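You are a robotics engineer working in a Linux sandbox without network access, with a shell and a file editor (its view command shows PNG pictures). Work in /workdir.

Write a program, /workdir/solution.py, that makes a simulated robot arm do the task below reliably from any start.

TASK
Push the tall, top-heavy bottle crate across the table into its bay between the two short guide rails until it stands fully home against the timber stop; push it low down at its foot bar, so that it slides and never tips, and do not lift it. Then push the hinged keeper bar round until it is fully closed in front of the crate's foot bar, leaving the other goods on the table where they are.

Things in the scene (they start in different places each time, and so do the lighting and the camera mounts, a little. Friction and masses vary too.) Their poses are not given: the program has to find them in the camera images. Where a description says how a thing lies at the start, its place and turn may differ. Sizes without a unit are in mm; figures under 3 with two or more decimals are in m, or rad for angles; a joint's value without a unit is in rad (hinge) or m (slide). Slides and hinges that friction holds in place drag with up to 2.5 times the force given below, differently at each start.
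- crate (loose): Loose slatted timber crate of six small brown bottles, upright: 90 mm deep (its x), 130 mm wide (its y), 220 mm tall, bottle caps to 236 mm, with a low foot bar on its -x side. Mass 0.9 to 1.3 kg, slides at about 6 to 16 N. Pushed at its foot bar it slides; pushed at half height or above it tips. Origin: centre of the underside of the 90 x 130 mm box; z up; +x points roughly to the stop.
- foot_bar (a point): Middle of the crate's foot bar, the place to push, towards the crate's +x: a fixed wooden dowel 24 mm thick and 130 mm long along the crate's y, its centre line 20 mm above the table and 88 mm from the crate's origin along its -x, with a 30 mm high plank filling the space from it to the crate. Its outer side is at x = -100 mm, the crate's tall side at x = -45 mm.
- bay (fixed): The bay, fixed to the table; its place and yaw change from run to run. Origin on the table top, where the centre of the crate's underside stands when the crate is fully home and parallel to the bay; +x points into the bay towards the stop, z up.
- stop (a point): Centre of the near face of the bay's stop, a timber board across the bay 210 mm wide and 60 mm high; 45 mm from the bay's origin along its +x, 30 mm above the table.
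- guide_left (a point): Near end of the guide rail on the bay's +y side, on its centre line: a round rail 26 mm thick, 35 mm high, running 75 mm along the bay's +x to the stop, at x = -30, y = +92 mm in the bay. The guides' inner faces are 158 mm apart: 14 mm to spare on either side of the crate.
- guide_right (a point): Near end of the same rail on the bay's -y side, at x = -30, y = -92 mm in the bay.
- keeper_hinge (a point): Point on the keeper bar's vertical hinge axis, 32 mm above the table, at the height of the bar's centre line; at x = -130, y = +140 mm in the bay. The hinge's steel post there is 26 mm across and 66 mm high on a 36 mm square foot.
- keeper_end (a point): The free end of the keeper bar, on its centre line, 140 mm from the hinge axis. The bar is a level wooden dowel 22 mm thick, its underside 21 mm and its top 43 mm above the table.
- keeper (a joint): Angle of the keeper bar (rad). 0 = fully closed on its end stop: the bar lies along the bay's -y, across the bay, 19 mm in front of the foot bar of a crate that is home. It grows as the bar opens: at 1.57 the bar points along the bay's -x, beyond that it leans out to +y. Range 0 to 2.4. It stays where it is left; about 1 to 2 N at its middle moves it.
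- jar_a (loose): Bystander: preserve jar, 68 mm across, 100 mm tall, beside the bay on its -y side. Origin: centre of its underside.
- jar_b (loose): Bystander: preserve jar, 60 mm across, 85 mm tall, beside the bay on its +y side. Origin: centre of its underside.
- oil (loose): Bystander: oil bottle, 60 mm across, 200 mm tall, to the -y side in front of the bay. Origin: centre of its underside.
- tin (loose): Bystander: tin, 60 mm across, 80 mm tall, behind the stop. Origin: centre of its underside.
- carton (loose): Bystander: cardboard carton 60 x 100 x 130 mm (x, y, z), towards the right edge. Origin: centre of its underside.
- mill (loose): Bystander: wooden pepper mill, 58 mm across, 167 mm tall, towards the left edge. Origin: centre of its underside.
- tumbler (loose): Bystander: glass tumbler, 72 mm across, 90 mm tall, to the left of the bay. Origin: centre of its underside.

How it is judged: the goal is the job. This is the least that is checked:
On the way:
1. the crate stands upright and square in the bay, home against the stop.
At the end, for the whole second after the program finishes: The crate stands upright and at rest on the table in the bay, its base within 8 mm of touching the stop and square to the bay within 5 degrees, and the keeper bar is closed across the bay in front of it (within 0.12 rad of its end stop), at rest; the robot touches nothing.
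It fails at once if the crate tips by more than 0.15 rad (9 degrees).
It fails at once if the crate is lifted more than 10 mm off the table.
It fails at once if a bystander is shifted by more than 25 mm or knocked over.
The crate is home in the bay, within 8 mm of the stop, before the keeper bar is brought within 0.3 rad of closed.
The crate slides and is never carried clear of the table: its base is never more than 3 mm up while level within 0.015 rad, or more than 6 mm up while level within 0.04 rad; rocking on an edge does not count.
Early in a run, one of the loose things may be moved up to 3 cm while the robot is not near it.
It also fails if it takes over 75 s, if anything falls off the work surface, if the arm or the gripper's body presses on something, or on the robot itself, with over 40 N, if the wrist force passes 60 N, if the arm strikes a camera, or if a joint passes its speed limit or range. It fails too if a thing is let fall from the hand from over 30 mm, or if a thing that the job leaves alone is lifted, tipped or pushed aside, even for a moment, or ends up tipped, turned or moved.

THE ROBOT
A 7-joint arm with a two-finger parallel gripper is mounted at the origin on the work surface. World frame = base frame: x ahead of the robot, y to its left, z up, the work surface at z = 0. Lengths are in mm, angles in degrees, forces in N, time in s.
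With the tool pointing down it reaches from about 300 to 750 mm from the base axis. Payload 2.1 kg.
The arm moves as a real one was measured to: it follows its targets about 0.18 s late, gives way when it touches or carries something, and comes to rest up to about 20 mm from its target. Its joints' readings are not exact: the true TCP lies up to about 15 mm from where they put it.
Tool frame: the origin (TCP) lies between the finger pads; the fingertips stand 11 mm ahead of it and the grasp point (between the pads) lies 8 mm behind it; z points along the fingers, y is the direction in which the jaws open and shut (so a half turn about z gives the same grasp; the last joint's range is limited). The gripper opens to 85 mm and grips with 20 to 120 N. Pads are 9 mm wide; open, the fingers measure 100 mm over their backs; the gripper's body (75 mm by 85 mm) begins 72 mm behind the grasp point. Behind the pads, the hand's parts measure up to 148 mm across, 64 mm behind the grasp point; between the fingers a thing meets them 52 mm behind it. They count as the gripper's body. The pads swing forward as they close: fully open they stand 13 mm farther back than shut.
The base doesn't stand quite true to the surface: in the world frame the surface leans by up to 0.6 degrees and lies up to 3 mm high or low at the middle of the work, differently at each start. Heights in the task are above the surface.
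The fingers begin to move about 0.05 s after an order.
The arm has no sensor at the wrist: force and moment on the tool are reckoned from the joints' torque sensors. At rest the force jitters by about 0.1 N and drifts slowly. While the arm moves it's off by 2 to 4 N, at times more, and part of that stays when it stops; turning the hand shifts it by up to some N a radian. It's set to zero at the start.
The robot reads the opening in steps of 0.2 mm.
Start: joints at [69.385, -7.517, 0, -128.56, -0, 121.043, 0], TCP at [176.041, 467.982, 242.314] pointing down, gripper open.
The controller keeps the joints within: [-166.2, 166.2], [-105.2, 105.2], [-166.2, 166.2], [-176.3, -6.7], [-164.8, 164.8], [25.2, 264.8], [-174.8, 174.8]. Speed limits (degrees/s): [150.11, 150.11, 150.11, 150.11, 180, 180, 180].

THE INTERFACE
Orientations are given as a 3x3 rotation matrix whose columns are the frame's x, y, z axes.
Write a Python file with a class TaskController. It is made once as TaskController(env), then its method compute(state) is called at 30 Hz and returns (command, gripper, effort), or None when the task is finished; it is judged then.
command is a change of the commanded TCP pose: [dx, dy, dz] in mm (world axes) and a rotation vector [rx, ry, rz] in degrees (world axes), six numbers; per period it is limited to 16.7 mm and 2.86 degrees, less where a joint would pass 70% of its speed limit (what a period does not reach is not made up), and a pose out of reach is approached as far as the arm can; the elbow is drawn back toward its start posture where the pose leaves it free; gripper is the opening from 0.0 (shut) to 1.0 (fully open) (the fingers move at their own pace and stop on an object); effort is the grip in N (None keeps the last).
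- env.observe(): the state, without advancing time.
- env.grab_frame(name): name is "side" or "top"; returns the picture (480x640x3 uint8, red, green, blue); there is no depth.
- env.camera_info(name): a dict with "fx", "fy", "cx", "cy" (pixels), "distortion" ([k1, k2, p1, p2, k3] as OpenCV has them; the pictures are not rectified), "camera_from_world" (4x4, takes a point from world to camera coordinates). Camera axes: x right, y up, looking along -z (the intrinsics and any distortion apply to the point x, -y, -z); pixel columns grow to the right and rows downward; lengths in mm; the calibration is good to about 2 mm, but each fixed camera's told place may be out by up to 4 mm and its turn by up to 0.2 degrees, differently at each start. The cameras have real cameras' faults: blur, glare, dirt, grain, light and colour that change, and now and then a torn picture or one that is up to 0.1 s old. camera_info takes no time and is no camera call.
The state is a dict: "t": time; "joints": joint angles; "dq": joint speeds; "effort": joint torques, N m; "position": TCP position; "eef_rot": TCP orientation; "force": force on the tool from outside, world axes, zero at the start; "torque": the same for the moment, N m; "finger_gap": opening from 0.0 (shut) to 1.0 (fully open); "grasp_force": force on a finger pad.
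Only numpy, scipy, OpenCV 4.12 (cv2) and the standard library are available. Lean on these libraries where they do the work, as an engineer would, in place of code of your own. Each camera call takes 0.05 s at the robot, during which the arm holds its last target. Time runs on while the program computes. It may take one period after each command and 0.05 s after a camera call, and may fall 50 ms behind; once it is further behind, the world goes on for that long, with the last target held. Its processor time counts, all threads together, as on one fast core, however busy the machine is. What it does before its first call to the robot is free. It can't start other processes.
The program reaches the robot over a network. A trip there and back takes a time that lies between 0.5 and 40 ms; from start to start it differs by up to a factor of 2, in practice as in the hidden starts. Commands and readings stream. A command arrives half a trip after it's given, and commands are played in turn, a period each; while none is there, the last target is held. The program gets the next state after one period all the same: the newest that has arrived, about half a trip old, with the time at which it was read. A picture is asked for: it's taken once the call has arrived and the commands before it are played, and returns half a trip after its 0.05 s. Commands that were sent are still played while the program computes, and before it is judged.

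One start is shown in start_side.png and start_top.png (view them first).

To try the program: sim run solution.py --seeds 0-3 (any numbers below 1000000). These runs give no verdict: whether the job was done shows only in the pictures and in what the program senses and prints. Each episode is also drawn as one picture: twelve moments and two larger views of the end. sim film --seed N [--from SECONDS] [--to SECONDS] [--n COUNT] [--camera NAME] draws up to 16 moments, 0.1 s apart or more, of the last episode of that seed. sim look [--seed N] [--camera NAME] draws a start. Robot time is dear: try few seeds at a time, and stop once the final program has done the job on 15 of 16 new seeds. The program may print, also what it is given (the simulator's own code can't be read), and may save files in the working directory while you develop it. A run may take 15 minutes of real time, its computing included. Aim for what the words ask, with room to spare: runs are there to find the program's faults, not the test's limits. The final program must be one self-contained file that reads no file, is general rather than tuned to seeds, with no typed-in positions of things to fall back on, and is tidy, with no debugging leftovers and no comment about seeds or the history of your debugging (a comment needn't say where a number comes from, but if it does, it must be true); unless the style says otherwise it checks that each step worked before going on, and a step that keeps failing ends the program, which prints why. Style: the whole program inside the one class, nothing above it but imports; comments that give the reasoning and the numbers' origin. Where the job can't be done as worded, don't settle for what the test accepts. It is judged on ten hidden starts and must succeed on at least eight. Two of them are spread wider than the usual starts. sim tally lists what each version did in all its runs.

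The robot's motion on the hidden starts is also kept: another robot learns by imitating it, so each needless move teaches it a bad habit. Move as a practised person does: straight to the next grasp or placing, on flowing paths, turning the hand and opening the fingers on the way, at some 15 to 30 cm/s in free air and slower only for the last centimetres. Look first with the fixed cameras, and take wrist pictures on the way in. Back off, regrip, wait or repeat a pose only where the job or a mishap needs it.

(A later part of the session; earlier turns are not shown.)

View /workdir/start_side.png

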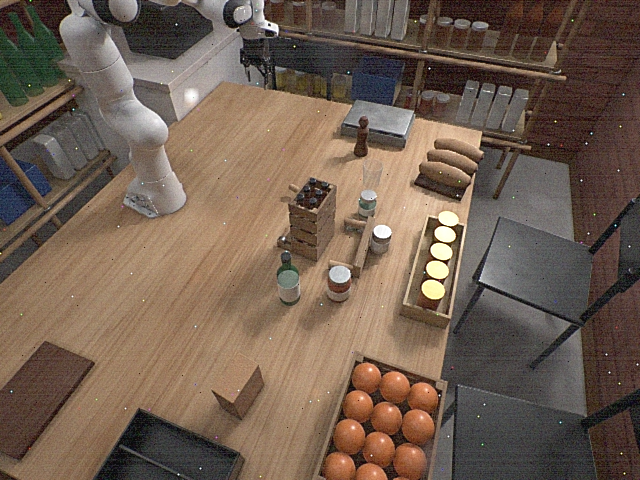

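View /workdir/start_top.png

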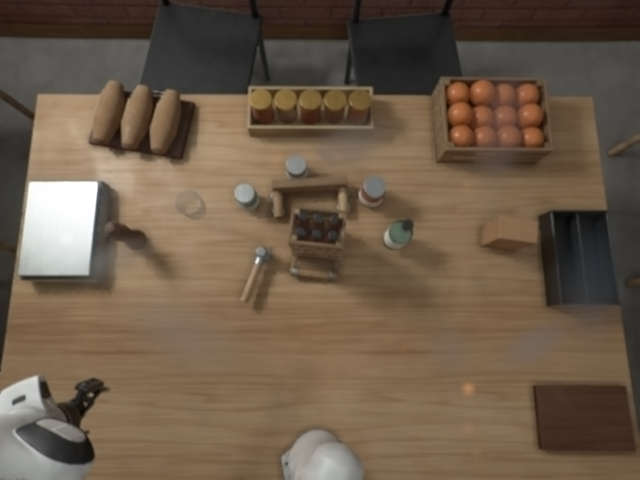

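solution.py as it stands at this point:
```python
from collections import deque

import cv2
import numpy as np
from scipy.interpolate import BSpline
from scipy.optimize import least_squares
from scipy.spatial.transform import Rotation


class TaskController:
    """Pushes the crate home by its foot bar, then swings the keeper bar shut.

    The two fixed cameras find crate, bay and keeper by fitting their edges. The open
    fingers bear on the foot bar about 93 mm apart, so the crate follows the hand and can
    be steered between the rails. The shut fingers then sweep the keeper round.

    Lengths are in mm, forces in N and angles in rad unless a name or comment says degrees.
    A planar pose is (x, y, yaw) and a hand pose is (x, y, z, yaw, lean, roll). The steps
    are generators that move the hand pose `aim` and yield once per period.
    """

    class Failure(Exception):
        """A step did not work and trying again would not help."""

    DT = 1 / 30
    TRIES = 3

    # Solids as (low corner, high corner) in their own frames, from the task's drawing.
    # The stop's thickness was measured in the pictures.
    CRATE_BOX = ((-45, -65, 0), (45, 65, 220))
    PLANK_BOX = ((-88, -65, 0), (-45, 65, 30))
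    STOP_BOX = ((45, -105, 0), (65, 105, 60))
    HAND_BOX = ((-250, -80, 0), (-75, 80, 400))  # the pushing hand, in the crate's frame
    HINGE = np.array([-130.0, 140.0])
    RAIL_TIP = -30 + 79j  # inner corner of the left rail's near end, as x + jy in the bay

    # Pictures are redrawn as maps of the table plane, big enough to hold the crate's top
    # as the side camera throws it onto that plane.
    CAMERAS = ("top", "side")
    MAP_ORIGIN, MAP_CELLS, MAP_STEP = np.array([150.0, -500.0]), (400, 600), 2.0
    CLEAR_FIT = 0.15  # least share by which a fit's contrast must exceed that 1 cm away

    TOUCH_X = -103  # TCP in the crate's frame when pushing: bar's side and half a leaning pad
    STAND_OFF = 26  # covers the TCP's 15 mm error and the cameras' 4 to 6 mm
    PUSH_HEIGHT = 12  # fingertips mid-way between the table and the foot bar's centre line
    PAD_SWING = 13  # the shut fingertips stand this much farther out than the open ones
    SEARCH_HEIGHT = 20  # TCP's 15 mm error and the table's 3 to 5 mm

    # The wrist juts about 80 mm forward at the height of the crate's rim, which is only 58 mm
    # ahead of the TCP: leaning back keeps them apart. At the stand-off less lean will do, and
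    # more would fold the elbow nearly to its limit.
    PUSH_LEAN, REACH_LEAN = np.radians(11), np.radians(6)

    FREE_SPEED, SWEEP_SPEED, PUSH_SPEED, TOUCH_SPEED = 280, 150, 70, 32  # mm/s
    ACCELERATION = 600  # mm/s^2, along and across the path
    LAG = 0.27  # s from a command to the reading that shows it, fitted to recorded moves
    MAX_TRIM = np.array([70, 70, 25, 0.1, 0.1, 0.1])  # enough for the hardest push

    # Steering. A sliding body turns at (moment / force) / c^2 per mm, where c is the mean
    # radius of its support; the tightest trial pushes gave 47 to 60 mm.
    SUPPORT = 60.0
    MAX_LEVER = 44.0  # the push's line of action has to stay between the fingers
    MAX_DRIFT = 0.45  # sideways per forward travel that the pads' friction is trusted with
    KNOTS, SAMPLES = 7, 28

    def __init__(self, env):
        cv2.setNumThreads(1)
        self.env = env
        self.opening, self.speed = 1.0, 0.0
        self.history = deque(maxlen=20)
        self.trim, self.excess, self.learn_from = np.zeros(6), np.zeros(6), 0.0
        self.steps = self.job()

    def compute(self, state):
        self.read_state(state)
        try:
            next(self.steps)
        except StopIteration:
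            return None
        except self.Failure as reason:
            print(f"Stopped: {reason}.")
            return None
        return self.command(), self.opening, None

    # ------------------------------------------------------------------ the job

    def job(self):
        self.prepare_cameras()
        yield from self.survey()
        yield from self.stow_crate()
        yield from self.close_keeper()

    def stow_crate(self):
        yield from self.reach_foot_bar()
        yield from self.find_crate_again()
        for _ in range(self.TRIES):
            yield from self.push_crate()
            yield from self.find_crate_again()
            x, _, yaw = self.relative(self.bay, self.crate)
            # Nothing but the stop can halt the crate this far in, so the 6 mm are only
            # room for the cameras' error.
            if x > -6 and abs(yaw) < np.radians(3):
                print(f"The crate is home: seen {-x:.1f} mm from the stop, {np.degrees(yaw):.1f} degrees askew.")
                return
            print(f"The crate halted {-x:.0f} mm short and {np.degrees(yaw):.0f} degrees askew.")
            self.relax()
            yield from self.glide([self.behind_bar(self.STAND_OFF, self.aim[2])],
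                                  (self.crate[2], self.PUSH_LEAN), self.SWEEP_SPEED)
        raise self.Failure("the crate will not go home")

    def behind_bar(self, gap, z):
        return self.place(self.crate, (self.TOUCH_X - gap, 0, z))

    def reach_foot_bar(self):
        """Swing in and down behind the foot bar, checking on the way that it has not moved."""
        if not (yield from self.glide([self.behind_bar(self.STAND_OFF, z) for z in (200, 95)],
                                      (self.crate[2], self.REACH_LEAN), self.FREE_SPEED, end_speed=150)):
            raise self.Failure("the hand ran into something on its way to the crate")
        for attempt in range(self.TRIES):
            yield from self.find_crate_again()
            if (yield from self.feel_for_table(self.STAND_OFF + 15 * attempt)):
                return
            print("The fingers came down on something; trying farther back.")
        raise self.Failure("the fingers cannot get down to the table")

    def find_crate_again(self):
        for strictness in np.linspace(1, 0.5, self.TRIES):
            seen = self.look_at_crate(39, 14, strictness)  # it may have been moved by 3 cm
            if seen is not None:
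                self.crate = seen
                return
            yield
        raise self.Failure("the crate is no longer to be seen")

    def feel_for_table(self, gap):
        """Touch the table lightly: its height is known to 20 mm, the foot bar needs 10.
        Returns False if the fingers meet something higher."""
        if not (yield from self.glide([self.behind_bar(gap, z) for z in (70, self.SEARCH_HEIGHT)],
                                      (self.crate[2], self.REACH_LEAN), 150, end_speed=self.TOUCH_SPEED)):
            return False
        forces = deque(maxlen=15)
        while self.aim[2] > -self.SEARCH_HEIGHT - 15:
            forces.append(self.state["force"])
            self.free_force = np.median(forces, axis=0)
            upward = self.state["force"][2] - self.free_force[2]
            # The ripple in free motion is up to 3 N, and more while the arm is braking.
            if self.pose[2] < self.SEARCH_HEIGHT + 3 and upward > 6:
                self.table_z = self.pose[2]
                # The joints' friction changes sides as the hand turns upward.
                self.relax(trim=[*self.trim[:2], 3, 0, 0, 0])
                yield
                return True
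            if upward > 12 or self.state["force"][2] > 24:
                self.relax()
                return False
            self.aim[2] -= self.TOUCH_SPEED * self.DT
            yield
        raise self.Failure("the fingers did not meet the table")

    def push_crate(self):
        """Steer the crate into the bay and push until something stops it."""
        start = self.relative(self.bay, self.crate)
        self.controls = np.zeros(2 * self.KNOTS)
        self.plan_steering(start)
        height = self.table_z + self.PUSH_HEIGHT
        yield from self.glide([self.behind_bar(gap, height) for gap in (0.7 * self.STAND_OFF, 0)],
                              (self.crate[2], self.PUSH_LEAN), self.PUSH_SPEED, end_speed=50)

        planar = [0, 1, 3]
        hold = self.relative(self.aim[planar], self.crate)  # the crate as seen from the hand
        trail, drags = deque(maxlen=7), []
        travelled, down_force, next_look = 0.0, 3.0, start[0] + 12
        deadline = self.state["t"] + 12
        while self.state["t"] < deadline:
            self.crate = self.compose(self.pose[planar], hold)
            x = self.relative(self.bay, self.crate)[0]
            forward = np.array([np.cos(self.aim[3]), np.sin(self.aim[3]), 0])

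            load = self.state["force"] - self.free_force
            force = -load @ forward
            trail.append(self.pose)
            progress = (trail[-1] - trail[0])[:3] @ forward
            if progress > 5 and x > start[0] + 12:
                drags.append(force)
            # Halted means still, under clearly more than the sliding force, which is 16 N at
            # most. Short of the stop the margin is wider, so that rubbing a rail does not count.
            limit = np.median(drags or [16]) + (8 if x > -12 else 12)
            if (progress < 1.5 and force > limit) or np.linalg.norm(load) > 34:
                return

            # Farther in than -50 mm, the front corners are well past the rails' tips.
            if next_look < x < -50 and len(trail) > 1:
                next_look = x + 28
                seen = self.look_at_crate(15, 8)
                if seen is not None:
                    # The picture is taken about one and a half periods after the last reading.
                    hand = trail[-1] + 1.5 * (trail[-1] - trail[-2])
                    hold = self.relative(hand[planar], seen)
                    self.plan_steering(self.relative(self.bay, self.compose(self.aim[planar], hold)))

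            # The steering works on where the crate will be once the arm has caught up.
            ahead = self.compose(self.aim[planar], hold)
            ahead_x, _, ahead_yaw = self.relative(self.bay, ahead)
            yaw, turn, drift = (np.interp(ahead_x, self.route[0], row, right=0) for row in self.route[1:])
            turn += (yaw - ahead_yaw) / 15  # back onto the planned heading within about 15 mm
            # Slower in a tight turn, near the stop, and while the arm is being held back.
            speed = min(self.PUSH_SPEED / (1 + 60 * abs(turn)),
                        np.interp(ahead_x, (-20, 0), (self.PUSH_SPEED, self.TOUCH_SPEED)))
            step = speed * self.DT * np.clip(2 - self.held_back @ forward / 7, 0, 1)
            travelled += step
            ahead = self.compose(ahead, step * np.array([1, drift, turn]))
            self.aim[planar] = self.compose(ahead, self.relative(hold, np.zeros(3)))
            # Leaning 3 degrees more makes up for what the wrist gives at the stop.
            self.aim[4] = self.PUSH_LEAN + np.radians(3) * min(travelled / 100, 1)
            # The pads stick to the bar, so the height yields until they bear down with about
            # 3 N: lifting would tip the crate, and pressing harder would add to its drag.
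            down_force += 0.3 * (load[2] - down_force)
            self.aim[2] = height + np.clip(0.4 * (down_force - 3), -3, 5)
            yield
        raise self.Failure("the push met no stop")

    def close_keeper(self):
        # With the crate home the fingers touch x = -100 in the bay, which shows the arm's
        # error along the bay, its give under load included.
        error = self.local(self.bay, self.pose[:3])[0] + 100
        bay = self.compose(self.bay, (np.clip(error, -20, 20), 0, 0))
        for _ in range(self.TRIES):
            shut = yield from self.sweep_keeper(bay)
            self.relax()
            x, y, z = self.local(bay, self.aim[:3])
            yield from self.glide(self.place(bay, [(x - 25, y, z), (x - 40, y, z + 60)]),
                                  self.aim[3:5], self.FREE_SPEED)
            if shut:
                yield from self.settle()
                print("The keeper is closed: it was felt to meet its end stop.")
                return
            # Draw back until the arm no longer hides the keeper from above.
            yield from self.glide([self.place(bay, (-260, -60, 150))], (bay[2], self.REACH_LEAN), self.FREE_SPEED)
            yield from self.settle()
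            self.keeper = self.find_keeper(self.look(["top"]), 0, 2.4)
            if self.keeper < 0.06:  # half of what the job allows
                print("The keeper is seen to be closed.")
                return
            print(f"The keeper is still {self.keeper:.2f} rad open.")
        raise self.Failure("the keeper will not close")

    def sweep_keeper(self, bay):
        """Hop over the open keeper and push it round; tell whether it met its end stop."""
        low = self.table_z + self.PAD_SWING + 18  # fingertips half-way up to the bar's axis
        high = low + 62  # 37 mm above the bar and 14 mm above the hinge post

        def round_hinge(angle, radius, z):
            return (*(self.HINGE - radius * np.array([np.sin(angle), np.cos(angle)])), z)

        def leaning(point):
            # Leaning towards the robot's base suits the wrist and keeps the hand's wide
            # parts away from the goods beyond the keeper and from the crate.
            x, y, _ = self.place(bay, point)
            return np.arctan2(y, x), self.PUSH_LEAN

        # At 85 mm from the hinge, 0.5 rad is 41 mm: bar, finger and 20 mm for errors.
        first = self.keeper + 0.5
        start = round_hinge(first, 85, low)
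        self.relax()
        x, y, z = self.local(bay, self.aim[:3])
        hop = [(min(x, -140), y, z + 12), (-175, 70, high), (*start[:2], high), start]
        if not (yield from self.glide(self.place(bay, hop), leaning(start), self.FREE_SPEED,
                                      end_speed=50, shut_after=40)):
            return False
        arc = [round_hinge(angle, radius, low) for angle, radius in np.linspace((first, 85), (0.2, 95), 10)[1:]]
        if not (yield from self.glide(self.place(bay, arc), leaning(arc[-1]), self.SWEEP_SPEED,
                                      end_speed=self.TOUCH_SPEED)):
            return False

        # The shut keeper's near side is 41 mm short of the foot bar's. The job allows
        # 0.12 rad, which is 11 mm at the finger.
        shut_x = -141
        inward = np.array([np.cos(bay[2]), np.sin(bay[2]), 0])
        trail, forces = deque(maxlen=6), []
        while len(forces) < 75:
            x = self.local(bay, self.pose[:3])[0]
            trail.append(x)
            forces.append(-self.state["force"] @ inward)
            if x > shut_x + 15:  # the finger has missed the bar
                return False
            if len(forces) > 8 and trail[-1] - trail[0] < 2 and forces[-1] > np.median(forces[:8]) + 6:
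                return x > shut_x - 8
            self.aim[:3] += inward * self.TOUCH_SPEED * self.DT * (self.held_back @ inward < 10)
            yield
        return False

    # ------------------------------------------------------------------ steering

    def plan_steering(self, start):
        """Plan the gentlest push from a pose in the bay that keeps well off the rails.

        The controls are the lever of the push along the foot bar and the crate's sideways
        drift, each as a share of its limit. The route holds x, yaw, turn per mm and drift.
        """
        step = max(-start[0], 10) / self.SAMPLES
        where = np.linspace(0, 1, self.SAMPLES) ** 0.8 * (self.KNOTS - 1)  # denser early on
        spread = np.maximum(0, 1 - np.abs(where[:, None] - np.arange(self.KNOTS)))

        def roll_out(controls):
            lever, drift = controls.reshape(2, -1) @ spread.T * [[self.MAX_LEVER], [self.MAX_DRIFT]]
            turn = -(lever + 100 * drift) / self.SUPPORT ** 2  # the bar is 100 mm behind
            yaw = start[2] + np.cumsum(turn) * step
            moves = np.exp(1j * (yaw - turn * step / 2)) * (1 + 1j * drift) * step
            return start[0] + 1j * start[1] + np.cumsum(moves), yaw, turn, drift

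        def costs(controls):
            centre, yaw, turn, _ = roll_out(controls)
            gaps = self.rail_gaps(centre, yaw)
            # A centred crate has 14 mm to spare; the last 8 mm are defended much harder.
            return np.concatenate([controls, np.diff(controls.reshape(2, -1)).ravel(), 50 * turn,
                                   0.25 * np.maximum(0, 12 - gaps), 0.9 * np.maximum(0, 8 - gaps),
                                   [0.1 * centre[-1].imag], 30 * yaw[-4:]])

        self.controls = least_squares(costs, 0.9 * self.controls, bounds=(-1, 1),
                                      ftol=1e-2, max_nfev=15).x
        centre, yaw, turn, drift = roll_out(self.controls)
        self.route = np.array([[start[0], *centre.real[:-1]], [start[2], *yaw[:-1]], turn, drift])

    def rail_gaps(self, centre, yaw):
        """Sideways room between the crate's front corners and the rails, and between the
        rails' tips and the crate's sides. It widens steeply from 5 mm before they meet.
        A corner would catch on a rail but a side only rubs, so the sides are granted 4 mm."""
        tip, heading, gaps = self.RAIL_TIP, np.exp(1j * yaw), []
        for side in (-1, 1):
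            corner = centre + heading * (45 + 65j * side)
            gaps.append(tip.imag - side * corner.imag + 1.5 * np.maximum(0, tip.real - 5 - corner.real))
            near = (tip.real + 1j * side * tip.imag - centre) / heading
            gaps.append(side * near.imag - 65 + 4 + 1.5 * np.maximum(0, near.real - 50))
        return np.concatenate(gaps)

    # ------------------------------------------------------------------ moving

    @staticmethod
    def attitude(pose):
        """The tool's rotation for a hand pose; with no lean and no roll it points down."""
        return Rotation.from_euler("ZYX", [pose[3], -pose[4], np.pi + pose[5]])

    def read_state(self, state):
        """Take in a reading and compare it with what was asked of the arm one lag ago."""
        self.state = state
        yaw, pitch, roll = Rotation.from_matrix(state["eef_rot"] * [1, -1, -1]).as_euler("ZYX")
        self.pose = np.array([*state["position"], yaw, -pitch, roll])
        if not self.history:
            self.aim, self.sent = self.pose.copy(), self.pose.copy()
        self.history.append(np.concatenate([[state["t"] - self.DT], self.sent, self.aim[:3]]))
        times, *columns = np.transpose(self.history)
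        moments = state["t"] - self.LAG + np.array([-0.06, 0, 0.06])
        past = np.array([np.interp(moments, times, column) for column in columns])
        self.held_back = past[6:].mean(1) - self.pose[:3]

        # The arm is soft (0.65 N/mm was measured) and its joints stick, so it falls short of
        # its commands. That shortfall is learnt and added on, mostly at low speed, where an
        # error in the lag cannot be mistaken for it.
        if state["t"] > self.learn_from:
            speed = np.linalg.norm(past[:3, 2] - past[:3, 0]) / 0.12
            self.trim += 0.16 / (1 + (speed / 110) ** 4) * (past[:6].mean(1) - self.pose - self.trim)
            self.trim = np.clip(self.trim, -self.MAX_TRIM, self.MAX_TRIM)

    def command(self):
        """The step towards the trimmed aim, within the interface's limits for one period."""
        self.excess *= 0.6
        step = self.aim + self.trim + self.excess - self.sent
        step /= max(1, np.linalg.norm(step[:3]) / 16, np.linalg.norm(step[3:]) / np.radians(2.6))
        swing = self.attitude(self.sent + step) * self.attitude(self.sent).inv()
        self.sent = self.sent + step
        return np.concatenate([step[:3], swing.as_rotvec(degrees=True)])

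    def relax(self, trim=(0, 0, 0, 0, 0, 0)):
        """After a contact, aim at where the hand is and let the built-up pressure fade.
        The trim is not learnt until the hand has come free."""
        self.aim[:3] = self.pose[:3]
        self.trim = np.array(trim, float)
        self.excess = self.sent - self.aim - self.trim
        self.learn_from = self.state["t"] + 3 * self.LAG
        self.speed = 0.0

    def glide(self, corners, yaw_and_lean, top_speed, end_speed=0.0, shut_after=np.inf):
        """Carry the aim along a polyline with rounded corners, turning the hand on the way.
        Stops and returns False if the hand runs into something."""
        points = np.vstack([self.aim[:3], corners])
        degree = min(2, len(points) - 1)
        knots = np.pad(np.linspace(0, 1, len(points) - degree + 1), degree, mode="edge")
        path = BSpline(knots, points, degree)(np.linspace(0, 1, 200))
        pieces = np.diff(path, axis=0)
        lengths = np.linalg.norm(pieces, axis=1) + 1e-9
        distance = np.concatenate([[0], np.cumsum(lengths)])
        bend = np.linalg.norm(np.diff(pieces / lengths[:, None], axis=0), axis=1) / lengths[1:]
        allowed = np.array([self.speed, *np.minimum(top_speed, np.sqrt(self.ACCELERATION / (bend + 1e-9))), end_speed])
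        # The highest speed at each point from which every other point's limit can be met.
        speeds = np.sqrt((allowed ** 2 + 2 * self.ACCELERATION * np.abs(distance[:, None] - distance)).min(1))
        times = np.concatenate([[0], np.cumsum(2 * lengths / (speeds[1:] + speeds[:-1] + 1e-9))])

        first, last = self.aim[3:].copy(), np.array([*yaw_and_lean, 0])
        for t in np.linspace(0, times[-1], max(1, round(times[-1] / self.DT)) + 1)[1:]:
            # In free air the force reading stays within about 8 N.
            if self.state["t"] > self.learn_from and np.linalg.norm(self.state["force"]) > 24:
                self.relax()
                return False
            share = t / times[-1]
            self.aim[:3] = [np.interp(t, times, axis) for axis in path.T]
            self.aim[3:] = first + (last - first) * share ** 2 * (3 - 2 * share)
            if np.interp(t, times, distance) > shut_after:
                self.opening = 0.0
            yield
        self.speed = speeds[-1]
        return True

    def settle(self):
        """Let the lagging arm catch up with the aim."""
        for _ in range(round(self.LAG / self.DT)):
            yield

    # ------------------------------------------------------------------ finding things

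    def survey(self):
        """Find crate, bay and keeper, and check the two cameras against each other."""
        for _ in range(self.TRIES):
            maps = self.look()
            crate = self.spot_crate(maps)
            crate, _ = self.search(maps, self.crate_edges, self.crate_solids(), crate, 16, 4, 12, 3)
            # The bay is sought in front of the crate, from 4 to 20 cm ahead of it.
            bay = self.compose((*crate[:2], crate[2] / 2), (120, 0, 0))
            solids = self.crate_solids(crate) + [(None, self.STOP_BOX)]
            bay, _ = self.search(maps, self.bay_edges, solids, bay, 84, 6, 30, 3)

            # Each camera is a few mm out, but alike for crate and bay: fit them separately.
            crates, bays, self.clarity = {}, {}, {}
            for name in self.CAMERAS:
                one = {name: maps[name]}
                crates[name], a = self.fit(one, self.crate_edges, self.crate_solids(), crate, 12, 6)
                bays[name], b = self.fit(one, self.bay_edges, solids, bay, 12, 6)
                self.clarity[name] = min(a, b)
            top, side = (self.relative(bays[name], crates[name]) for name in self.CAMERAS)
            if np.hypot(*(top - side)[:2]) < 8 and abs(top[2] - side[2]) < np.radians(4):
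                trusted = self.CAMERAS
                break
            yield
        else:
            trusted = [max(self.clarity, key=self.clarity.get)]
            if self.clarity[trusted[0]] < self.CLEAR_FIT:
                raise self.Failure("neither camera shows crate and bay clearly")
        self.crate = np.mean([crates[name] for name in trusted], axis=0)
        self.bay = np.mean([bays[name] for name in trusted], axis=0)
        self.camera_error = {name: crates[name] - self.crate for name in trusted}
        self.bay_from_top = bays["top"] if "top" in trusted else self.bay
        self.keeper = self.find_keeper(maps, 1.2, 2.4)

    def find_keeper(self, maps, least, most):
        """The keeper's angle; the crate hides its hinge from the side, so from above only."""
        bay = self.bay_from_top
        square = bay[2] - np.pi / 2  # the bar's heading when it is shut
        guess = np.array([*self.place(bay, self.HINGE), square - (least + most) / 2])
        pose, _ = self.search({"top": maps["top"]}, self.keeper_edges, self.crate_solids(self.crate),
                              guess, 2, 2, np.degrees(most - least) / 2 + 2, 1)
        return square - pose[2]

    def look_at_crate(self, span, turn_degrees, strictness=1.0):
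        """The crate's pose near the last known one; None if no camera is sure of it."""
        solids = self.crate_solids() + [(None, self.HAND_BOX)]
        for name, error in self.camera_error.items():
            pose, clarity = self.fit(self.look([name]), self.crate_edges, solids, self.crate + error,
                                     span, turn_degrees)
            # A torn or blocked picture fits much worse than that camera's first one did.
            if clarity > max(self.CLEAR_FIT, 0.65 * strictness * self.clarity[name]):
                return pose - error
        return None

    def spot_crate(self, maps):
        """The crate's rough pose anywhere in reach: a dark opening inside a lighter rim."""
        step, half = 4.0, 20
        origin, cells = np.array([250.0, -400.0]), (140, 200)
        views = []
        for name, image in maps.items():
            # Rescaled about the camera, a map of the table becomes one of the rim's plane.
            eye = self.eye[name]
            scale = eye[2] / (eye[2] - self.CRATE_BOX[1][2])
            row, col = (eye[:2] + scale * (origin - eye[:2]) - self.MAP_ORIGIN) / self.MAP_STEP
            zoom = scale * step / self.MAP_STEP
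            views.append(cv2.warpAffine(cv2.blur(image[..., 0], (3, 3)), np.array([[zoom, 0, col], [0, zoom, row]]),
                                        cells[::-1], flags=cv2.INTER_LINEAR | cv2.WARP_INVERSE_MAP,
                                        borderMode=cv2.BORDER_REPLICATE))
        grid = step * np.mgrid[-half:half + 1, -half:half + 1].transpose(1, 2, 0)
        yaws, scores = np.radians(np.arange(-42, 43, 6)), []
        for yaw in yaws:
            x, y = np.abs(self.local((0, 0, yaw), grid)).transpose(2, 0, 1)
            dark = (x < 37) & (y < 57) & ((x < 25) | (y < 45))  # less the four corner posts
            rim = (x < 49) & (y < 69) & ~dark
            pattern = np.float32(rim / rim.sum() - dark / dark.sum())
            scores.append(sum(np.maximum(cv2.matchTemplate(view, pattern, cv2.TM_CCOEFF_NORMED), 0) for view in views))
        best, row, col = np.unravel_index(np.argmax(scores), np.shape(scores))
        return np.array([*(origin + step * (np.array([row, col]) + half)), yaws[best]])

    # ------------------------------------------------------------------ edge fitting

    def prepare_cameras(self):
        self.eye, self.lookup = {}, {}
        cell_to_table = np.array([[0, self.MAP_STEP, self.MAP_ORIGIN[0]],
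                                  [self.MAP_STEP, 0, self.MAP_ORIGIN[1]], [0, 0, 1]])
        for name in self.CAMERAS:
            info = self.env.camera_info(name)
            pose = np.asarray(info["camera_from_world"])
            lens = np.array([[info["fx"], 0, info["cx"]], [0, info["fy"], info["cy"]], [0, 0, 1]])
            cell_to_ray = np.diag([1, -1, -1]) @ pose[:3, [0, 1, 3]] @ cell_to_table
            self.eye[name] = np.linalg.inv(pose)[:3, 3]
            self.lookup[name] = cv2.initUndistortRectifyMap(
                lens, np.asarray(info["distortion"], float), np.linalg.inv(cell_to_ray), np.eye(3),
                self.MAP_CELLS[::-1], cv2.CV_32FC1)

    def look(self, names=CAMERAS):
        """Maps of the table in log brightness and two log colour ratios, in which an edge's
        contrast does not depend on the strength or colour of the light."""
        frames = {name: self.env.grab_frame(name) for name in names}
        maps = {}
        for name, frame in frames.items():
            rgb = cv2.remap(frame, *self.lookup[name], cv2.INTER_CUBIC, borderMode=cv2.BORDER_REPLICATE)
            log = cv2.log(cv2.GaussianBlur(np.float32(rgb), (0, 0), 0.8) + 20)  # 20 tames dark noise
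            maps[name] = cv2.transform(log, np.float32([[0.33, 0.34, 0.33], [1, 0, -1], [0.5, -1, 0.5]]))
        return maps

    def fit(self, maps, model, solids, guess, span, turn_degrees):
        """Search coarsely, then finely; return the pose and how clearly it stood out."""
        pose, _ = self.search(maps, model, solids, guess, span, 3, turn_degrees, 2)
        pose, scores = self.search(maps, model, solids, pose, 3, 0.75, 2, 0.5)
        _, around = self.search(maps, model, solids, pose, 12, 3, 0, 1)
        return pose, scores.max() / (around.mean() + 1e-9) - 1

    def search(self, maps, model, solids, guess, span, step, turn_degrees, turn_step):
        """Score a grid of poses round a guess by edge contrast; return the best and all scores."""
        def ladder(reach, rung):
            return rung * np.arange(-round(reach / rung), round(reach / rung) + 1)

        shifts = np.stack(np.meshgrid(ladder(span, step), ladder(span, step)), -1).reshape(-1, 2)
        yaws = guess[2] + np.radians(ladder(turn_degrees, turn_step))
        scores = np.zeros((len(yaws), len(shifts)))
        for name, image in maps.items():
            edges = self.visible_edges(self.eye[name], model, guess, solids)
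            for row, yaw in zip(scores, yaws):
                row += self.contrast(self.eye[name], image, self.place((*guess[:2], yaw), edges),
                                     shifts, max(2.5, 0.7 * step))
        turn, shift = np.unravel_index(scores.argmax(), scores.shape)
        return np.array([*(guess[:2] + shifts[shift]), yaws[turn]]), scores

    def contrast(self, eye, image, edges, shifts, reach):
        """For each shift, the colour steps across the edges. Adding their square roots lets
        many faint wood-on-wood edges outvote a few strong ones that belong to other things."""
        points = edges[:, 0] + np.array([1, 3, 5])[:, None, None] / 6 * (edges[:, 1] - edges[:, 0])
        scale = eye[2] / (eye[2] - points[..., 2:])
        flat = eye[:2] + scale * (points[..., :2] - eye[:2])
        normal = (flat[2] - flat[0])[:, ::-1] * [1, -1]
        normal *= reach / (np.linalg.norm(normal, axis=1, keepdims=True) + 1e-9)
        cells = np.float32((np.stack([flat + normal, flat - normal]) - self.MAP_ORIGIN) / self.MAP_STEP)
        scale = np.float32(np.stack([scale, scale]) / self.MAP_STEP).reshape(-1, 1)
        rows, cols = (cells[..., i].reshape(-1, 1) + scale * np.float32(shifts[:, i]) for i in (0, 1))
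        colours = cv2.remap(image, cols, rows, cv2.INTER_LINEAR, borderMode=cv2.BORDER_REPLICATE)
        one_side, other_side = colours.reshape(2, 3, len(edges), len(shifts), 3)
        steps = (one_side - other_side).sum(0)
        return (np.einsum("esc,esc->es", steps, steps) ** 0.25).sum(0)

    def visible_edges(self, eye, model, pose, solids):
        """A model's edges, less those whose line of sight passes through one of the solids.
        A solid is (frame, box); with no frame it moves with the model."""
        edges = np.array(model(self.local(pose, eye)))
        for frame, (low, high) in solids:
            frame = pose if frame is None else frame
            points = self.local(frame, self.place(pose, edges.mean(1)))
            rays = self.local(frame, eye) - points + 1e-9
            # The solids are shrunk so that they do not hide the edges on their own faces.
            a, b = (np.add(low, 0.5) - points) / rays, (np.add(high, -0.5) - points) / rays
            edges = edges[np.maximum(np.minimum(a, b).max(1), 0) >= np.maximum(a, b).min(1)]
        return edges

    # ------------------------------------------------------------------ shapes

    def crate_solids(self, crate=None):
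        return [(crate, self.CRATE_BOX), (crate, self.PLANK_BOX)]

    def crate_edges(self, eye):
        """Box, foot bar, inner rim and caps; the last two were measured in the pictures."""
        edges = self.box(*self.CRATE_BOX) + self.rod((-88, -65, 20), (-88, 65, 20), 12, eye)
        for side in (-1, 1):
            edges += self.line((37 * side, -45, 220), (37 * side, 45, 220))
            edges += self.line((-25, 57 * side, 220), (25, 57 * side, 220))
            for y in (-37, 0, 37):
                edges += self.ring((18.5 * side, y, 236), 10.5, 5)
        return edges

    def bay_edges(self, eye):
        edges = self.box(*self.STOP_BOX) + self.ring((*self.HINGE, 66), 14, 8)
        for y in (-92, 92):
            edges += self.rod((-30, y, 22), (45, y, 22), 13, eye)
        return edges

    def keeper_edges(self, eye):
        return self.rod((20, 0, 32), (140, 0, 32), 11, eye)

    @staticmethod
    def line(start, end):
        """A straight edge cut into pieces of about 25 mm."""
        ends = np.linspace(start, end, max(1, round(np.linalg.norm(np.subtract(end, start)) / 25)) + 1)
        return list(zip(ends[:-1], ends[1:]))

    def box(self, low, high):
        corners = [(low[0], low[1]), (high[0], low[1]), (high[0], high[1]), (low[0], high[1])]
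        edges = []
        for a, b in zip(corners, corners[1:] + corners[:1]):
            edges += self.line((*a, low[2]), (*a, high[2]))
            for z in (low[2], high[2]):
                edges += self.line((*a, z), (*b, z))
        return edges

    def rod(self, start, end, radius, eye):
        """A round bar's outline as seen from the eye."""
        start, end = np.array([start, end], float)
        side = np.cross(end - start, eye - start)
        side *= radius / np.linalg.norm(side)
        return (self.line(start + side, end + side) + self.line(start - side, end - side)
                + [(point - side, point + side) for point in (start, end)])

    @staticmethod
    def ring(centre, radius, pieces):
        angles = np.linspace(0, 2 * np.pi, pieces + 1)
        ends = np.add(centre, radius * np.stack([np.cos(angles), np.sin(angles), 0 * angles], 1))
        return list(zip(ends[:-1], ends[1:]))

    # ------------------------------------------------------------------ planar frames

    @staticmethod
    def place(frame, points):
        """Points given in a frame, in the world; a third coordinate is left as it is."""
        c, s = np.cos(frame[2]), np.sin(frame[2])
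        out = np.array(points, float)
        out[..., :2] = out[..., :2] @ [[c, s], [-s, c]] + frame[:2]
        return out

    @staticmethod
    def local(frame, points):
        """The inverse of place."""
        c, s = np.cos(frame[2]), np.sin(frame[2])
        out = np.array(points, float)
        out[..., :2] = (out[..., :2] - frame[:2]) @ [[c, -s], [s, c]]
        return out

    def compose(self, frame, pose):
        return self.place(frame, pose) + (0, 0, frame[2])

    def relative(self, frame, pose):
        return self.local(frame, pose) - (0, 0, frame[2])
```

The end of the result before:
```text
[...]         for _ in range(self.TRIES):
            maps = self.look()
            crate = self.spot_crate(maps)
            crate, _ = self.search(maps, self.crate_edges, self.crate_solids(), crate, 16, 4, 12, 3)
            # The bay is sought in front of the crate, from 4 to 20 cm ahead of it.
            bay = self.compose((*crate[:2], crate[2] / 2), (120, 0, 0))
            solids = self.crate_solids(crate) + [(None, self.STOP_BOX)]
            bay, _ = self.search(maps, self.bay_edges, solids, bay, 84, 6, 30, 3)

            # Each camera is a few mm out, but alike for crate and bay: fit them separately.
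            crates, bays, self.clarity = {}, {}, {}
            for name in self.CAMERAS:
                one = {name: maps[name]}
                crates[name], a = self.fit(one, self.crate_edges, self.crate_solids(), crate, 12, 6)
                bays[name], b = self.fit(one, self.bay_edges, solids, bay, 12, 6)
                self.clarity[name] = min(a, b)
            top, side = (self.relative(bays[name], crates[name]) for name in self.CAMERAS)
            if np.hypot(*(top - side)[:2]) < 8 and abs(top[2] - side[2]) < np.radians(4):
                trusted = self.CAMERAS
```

```bash
cd /workdir; sed -i "s/from the task's drawing/from the task's description/" solution.py; sim run solution.py --seeds 100-107
```

```text
seed 100: ran (13.49 s, 0.08 s of it while the program computed)
  peaks (forces smoothed over 0.04 s; joint_speed as a share of its limit): {'wrist_N': 20.0, 'joint_speed': 0.24}
  printed:
    The crate is home: seen -0.1 mm from the stop, -0.3 degrees askew.
    The keeper is closed: it was felt to meet its end stop.
seed 101: ran (14.44 s, 0.21 s of it while the program computed)
  peaks (forces smoothed over 0.04 s; joint_speed as a share of its limit): {'wrist_N': 20.16, 'joint_speed': 0.26}
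  printed:
    The crate is home: seen 1.5 mm from the stop, -1.1 degrees askew.
    The keeper is closed: it was felt to meet its end stop.
seed 102: ran (13.62 s, 0.14 s of it while the program computed)
  peaks (forces smoothed over 0.04 s; joint_speed as a share of its limit): {'wrist_N': 22.42, 'joint_speed': 0.25}
  printed:
    The crate is home: seen 0.6 mm from the stop, 0.5 degrees askew.
    The keeper is closed: it was felt to meet its end stop.
seed 103: ran (14.06 s, 0.09 s of it while the program computed)
  peaks (forces smoothed over 0.04 s; joint_speed as a share of its limit): {'wrist_N': 21.36, 'joint_speed': 0.31}
  printed:
    The crate is home: seen 2.1 mm from the stop, 0.3 degrees askew.
    The keeper is closed: it was felt to meet its end stop.
seed 104: ran (13.85 s, 0.23 s of it while the program computed)
  peaks (forces smoothed over 0.04 s; joint_speed as a share of its limit): {'wrist_N': 20.79, 'joint_speed': 0.22}
  printed:
    The crate is home: seen 0.1 mm from the stop, -0.1 degrees askew.
    The keeper is closed: it was felt to meet its end stop.
seed 105: ran (13.78 s, 0.21 s of it while the program computed)
  peaks (forces smoothed over 0.04 s; joint_speed as a share of its limit): {'wrist_N': 20.95, 'joint_speed': 0.23}
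  printed:
    The crate is home: seen 0.7 mm from the stop, 0.7 degrees askew.
    The keeper is closed: it was felt to meet its end stop.
seed 106: ran (14.09 s, 0.12 s of it while the program computed)
  peaks (forces smoothed over 0.04 s; joint_speed as a share of its limit): {'wrist_N': 18.55, 'joint_speed': 0.27}
  printed:
    The crate is home: seen 3.0 mm from the stop, 0.6 degrees askew.
    The keeper is closed: it was felt to meet its end stop.
seed 107: ran (14.33 s, 0.18 s of it while the program computed)
  peaks (forces smoothed over 0.04 s; joint_speed as a share of its limit): {'wrist_N': 20.65, 'joint_speed': 0.28}
  printed:
    The crate is home: seen -0.2 mm from the stop, 0.6 degrees askew.
    The keeper is closed: it was felt to meet its end stop.
seed 100 drawn, picture: /workdir/pics/film_43_100.png
seed 101 drawn, picture: /workdir/pics/film_43_101.png
seed 102 drawn, picture: /workdir/pics/film_43_102.png
seed 103 drawn, picture: /workdir/pics/film_43_103.png
seed 104 drawn, picture: /workdir/pics/film_43_104.png
seed 105 drawn, picture: /workdir/pics/film_43_105.png
seed 106 drawn, picture: /workdir/pics/film_43_106.png
seed 107 drawn, picture: /workdir/pics/film_43_107.png
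8 run
```

```bash
cd /workdir; cat > mont.py <<'E'
import sys,glob,cv2,numpy as np
T=[]
for s in range(int(sys.argv[1]),int(sys.argv[2])+1):
    im=cv2.imread(sorted(glob.glob('pics/film_*_%d.png'%s))[-1])
    top=cv2.resize(im[675+110:675+300,170:450],(470,319),interpolation=2);side=cv2.resize(im[675+100:675+310,600+200:600+420],(334,319),interpolation=2)
    a,b=im[:225,:300].astype('f4'),im[450:675,900:].astype('f4');b*=a.mean((0,1))/b.mean((0,1))
    d=cv2.resize(np.clip(np.abs(cv2.GaussianBlur(a-b,(0,0),.7))*4,0,255).astype('u1')[45:200,115:195],(165,319),interpolation=2)
    t=np.hstack([top,side,d]);cv2.putText(t,str(s),(5,22),0,.8,(0,255,255),2);T.append(t)
cv2.imwrite('m.png',np.vstack([np.hstack(T[i:i+2]) for i in range(0,len(T),2)]))
E
python3 mont.py 100 107
```

View /workdir/m.png

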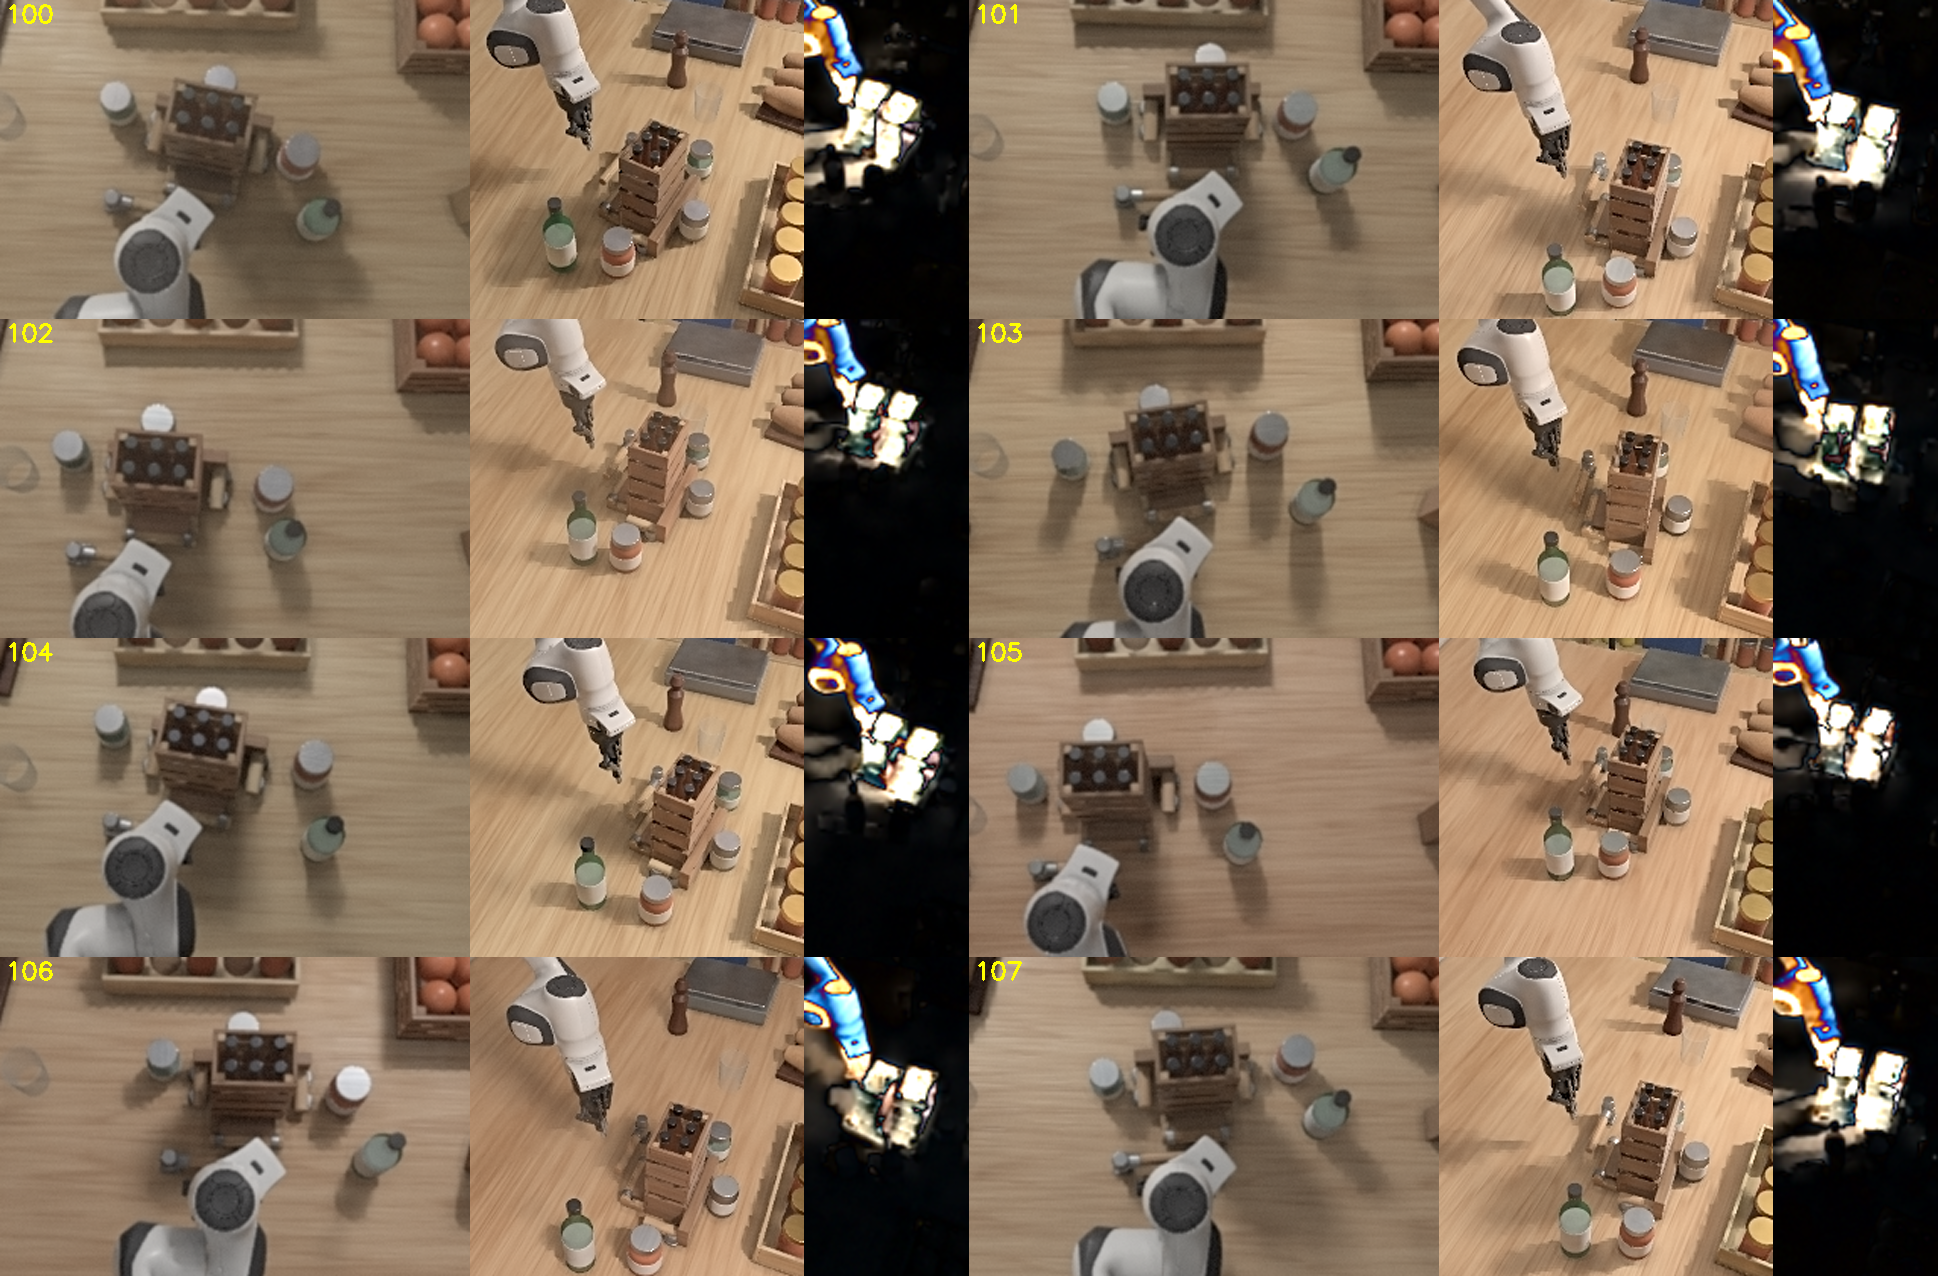

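```bash
cd /workdir; sim run solution.py --seeds 108-115 | grep -v drawn; python3 mont.py 108 115; python3 - <<'E'
import glob,pickle,numpy as np
from solution import *
class E:
    def camera_info(s,n):return d['info'][n]
    def grab_frame(s,n):return [f for t,m,f in d['pics'] if m==n][-1]
for f in glob.glob('data/r_*.pkl'):
    d=pickle.load(open(f,'rb'));c=TaskController(E());c.prepare_cameras();m=c.look();o=[]
    for n in m:
        b=d['bay']+d['err'][n]*[1,1,0];sq=b[2]-np.pi/2
        p,_=c.search({n:m[n]},c.keeper_edges,c.crate_solids(b),np.array([*c.place(b,c.HINGE),sq-.3]),2,1,30,.5);o.append(round(sq-p[2],3))
    print(f,o)
E
sim tally
```

View /workdir/m.png

```text
seed 108: ran (14.0 s, 0.26 s of it while the program computed)
  peaks (forces smoothed over 0.04 s; joint_speed as a share of its limit): {'wrist_N': 22.99, 'joint_speed': 0.23}
  printed:
    The crate is home: seen 2.3 mm from the stop, -0.2 degrees askew.
    The keeper is closed: it was felt to meet its end stop.
seed 109: ran (14.01 s, 0.14 s of it while the program computed)
  peaks (forces smoothed over 0.04 s; joint_speed as a share of its limit): {'wrist_N': 24.53, 'joint_speed': 0.35}
  printed:
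    The crate is home: seen 2.3 mm from the stop, 1.0 degrees askew.
    The keeper is closed: it was felt to meet its end stop.
seed 110: ran (14.6 s, 0.26 s of it while the program computed)
  peaks (forces smoothed over 0.04 s; joint_speed as a share of its limit): {'wrist_N': 23.18, 'joint_speed': 0.3}
  printed:
    The crate is home: seen 2.2 mm from the stop, -0.4 degrees askew.
    The keeper is closed: it was felt to meet its end stop.
seed 111: ran (13.66 s, 0.22 s of it while the program computed)
  peaks (forces smoothed over 0.04 s; joint_speed as a share of its limit): {'wrist_N': 20.94, 'joint_speed': 0.31}
  printed:
    The crate is home: seen 0.8 mm from the stop, 0.6 degrees askew.
    The keeper is closed: it was felt to meet its end stop.
seed 112: ran (13.94 s, 0.31 s of it while the program computed)
  peaks (forces smoothed over 0.04 s; joint_speed as a share of its limit): {'wrist_N': 20.89, 'joint_speed': 0.24}
  printed:
    The crate is home: seen 0.2 mm from the stop, 0.2 degrees askew.
    The keeper is closed: it was felt to meet its end stop.
seed 113: ran (13.79 s, 0.15 s of it while the program computed)
  peaks (forces smoothed over 0.04 s; joint_speed as a share of its limit): {'wrist_N': 18.88, 'joint_speed': 0.27}
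  printed:
    The crate is home: seen 1.0 mm from the stop, 0.0 degrees askew.
    The keeper is closed: it was felt to meet its end stop.
seed 114: ran (14.46 s, 0.17 s of it while the program computed)
  peaks (forces smoothed over 0.04 s; joint_speed as a share of its limit): {'wrist_N': 19.29, 'joint_speed': 0.3}
  printed:
    The crate is home: seen 1.2 mm from the stop, -1.3 degrees askew.
    The keeper is closed: it was felt to meet its end stop.
seed 115: ran (14.45 s, 0.14 s of it while the program computed)
  peaks (forces smoothed over 0.04 s; joint_speed as a share of its limit): {'wrist_N': 23.84, 'joint_speed': 0.32}
  printed:
    The crate is home: seen 1.2 mm from the stop, -0.2 degrees askew.
    The keeper is closed: it was felt to meet its end stop.
8 run
data/r_651_-20.pkl [np.float64(0.44), np.float64(-0.032)]
data/r_682_7.pkl [np.float64(0.422), np.float64(-0.005)]
data/r_671_5.pkl [np.float64(0.021), np.float64(-0.023)]
data/r_640_-44.pkl [np.float64(-0.04), np.float64(-0.058)]
version 1, probe.py: 2 runs, on seeds 0-1; peak wrist force 0 N, highest fall 0 mm, largest shift of a thing to be left alone 0 mm
version 2, probe.py: 14 runs, on seeds 2-15; peak wrist force 0 N, highest fall 0 mm, largest shift of a thing to be left alone 0 mm
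version 3, exp.py: 2 runs, on seeds 3-4; peak wrist force 30 N, highest fall 0 mm, largest shift of a thing to be left alone 0 mm
version 4, dev.py: 2 runs, on seeds 3-4; peak wrist force 36 N, highest fall 0 mm, largest shift of a thing to be left alone 0 mm
version 5, dev.py: 1 runs, on seeds 8; peak wrist force 20 N, highest fall 0 mm, largest shift of a thing to be left alone 0 mm
version 6, dev.py: 4 runs, on seeds 1,7,9,14; peak wrist force 22 N, highest fall 0 mm, largest shift of a thing to be left alone 0 mm
version 7, dev.py: 4 runs, on seeds 9,20-22; peak wrist force 23 N, highest fall 0 mm, largest shift of a thing to be left alone 0 mm
version 8, sab1.py: 1 runs, on seeds 23; peak wrist force 24 N, highest fall 0 mm, largest shift of a thing to be left alone 0 mm
version 9, sab2.py: 1 runs, on seeds 24; peak wrist force 45 N, highest fall 0 mm, largest shift of a thing to be left alone 0 mm
version 10, dev.py: 4 runs, on seeds 22,25-27; peak wrist force 27 N, highest fall 0 mm, largest shift of a thing to be left alone 0 mm
version 11, solution.py as it stands: 16 runs, on seeds 100-115; peak wrist force 24 N, highest fall 0 mm, largest shift of a thing to be left alone 0 mm
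```

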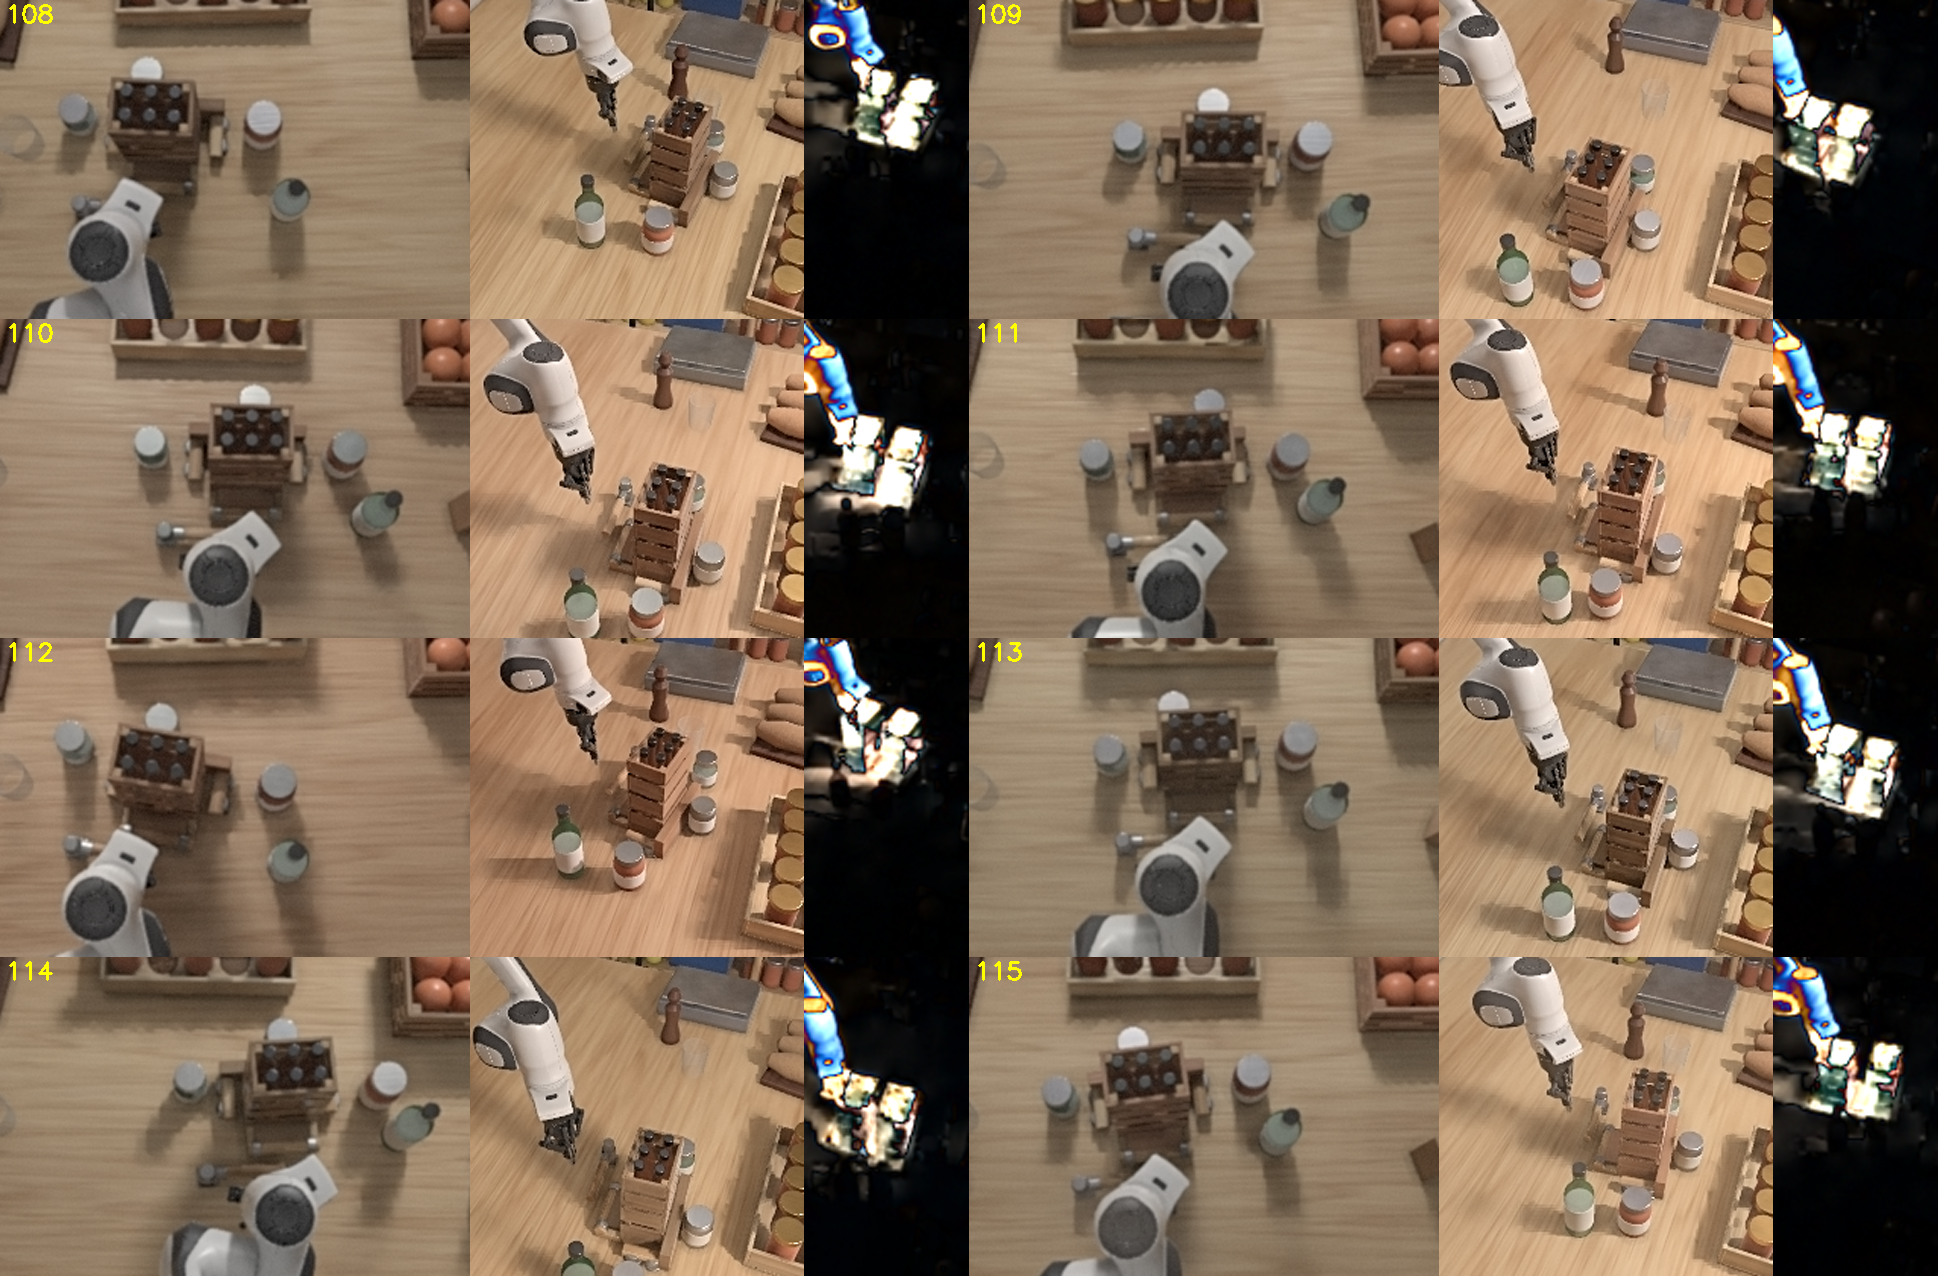

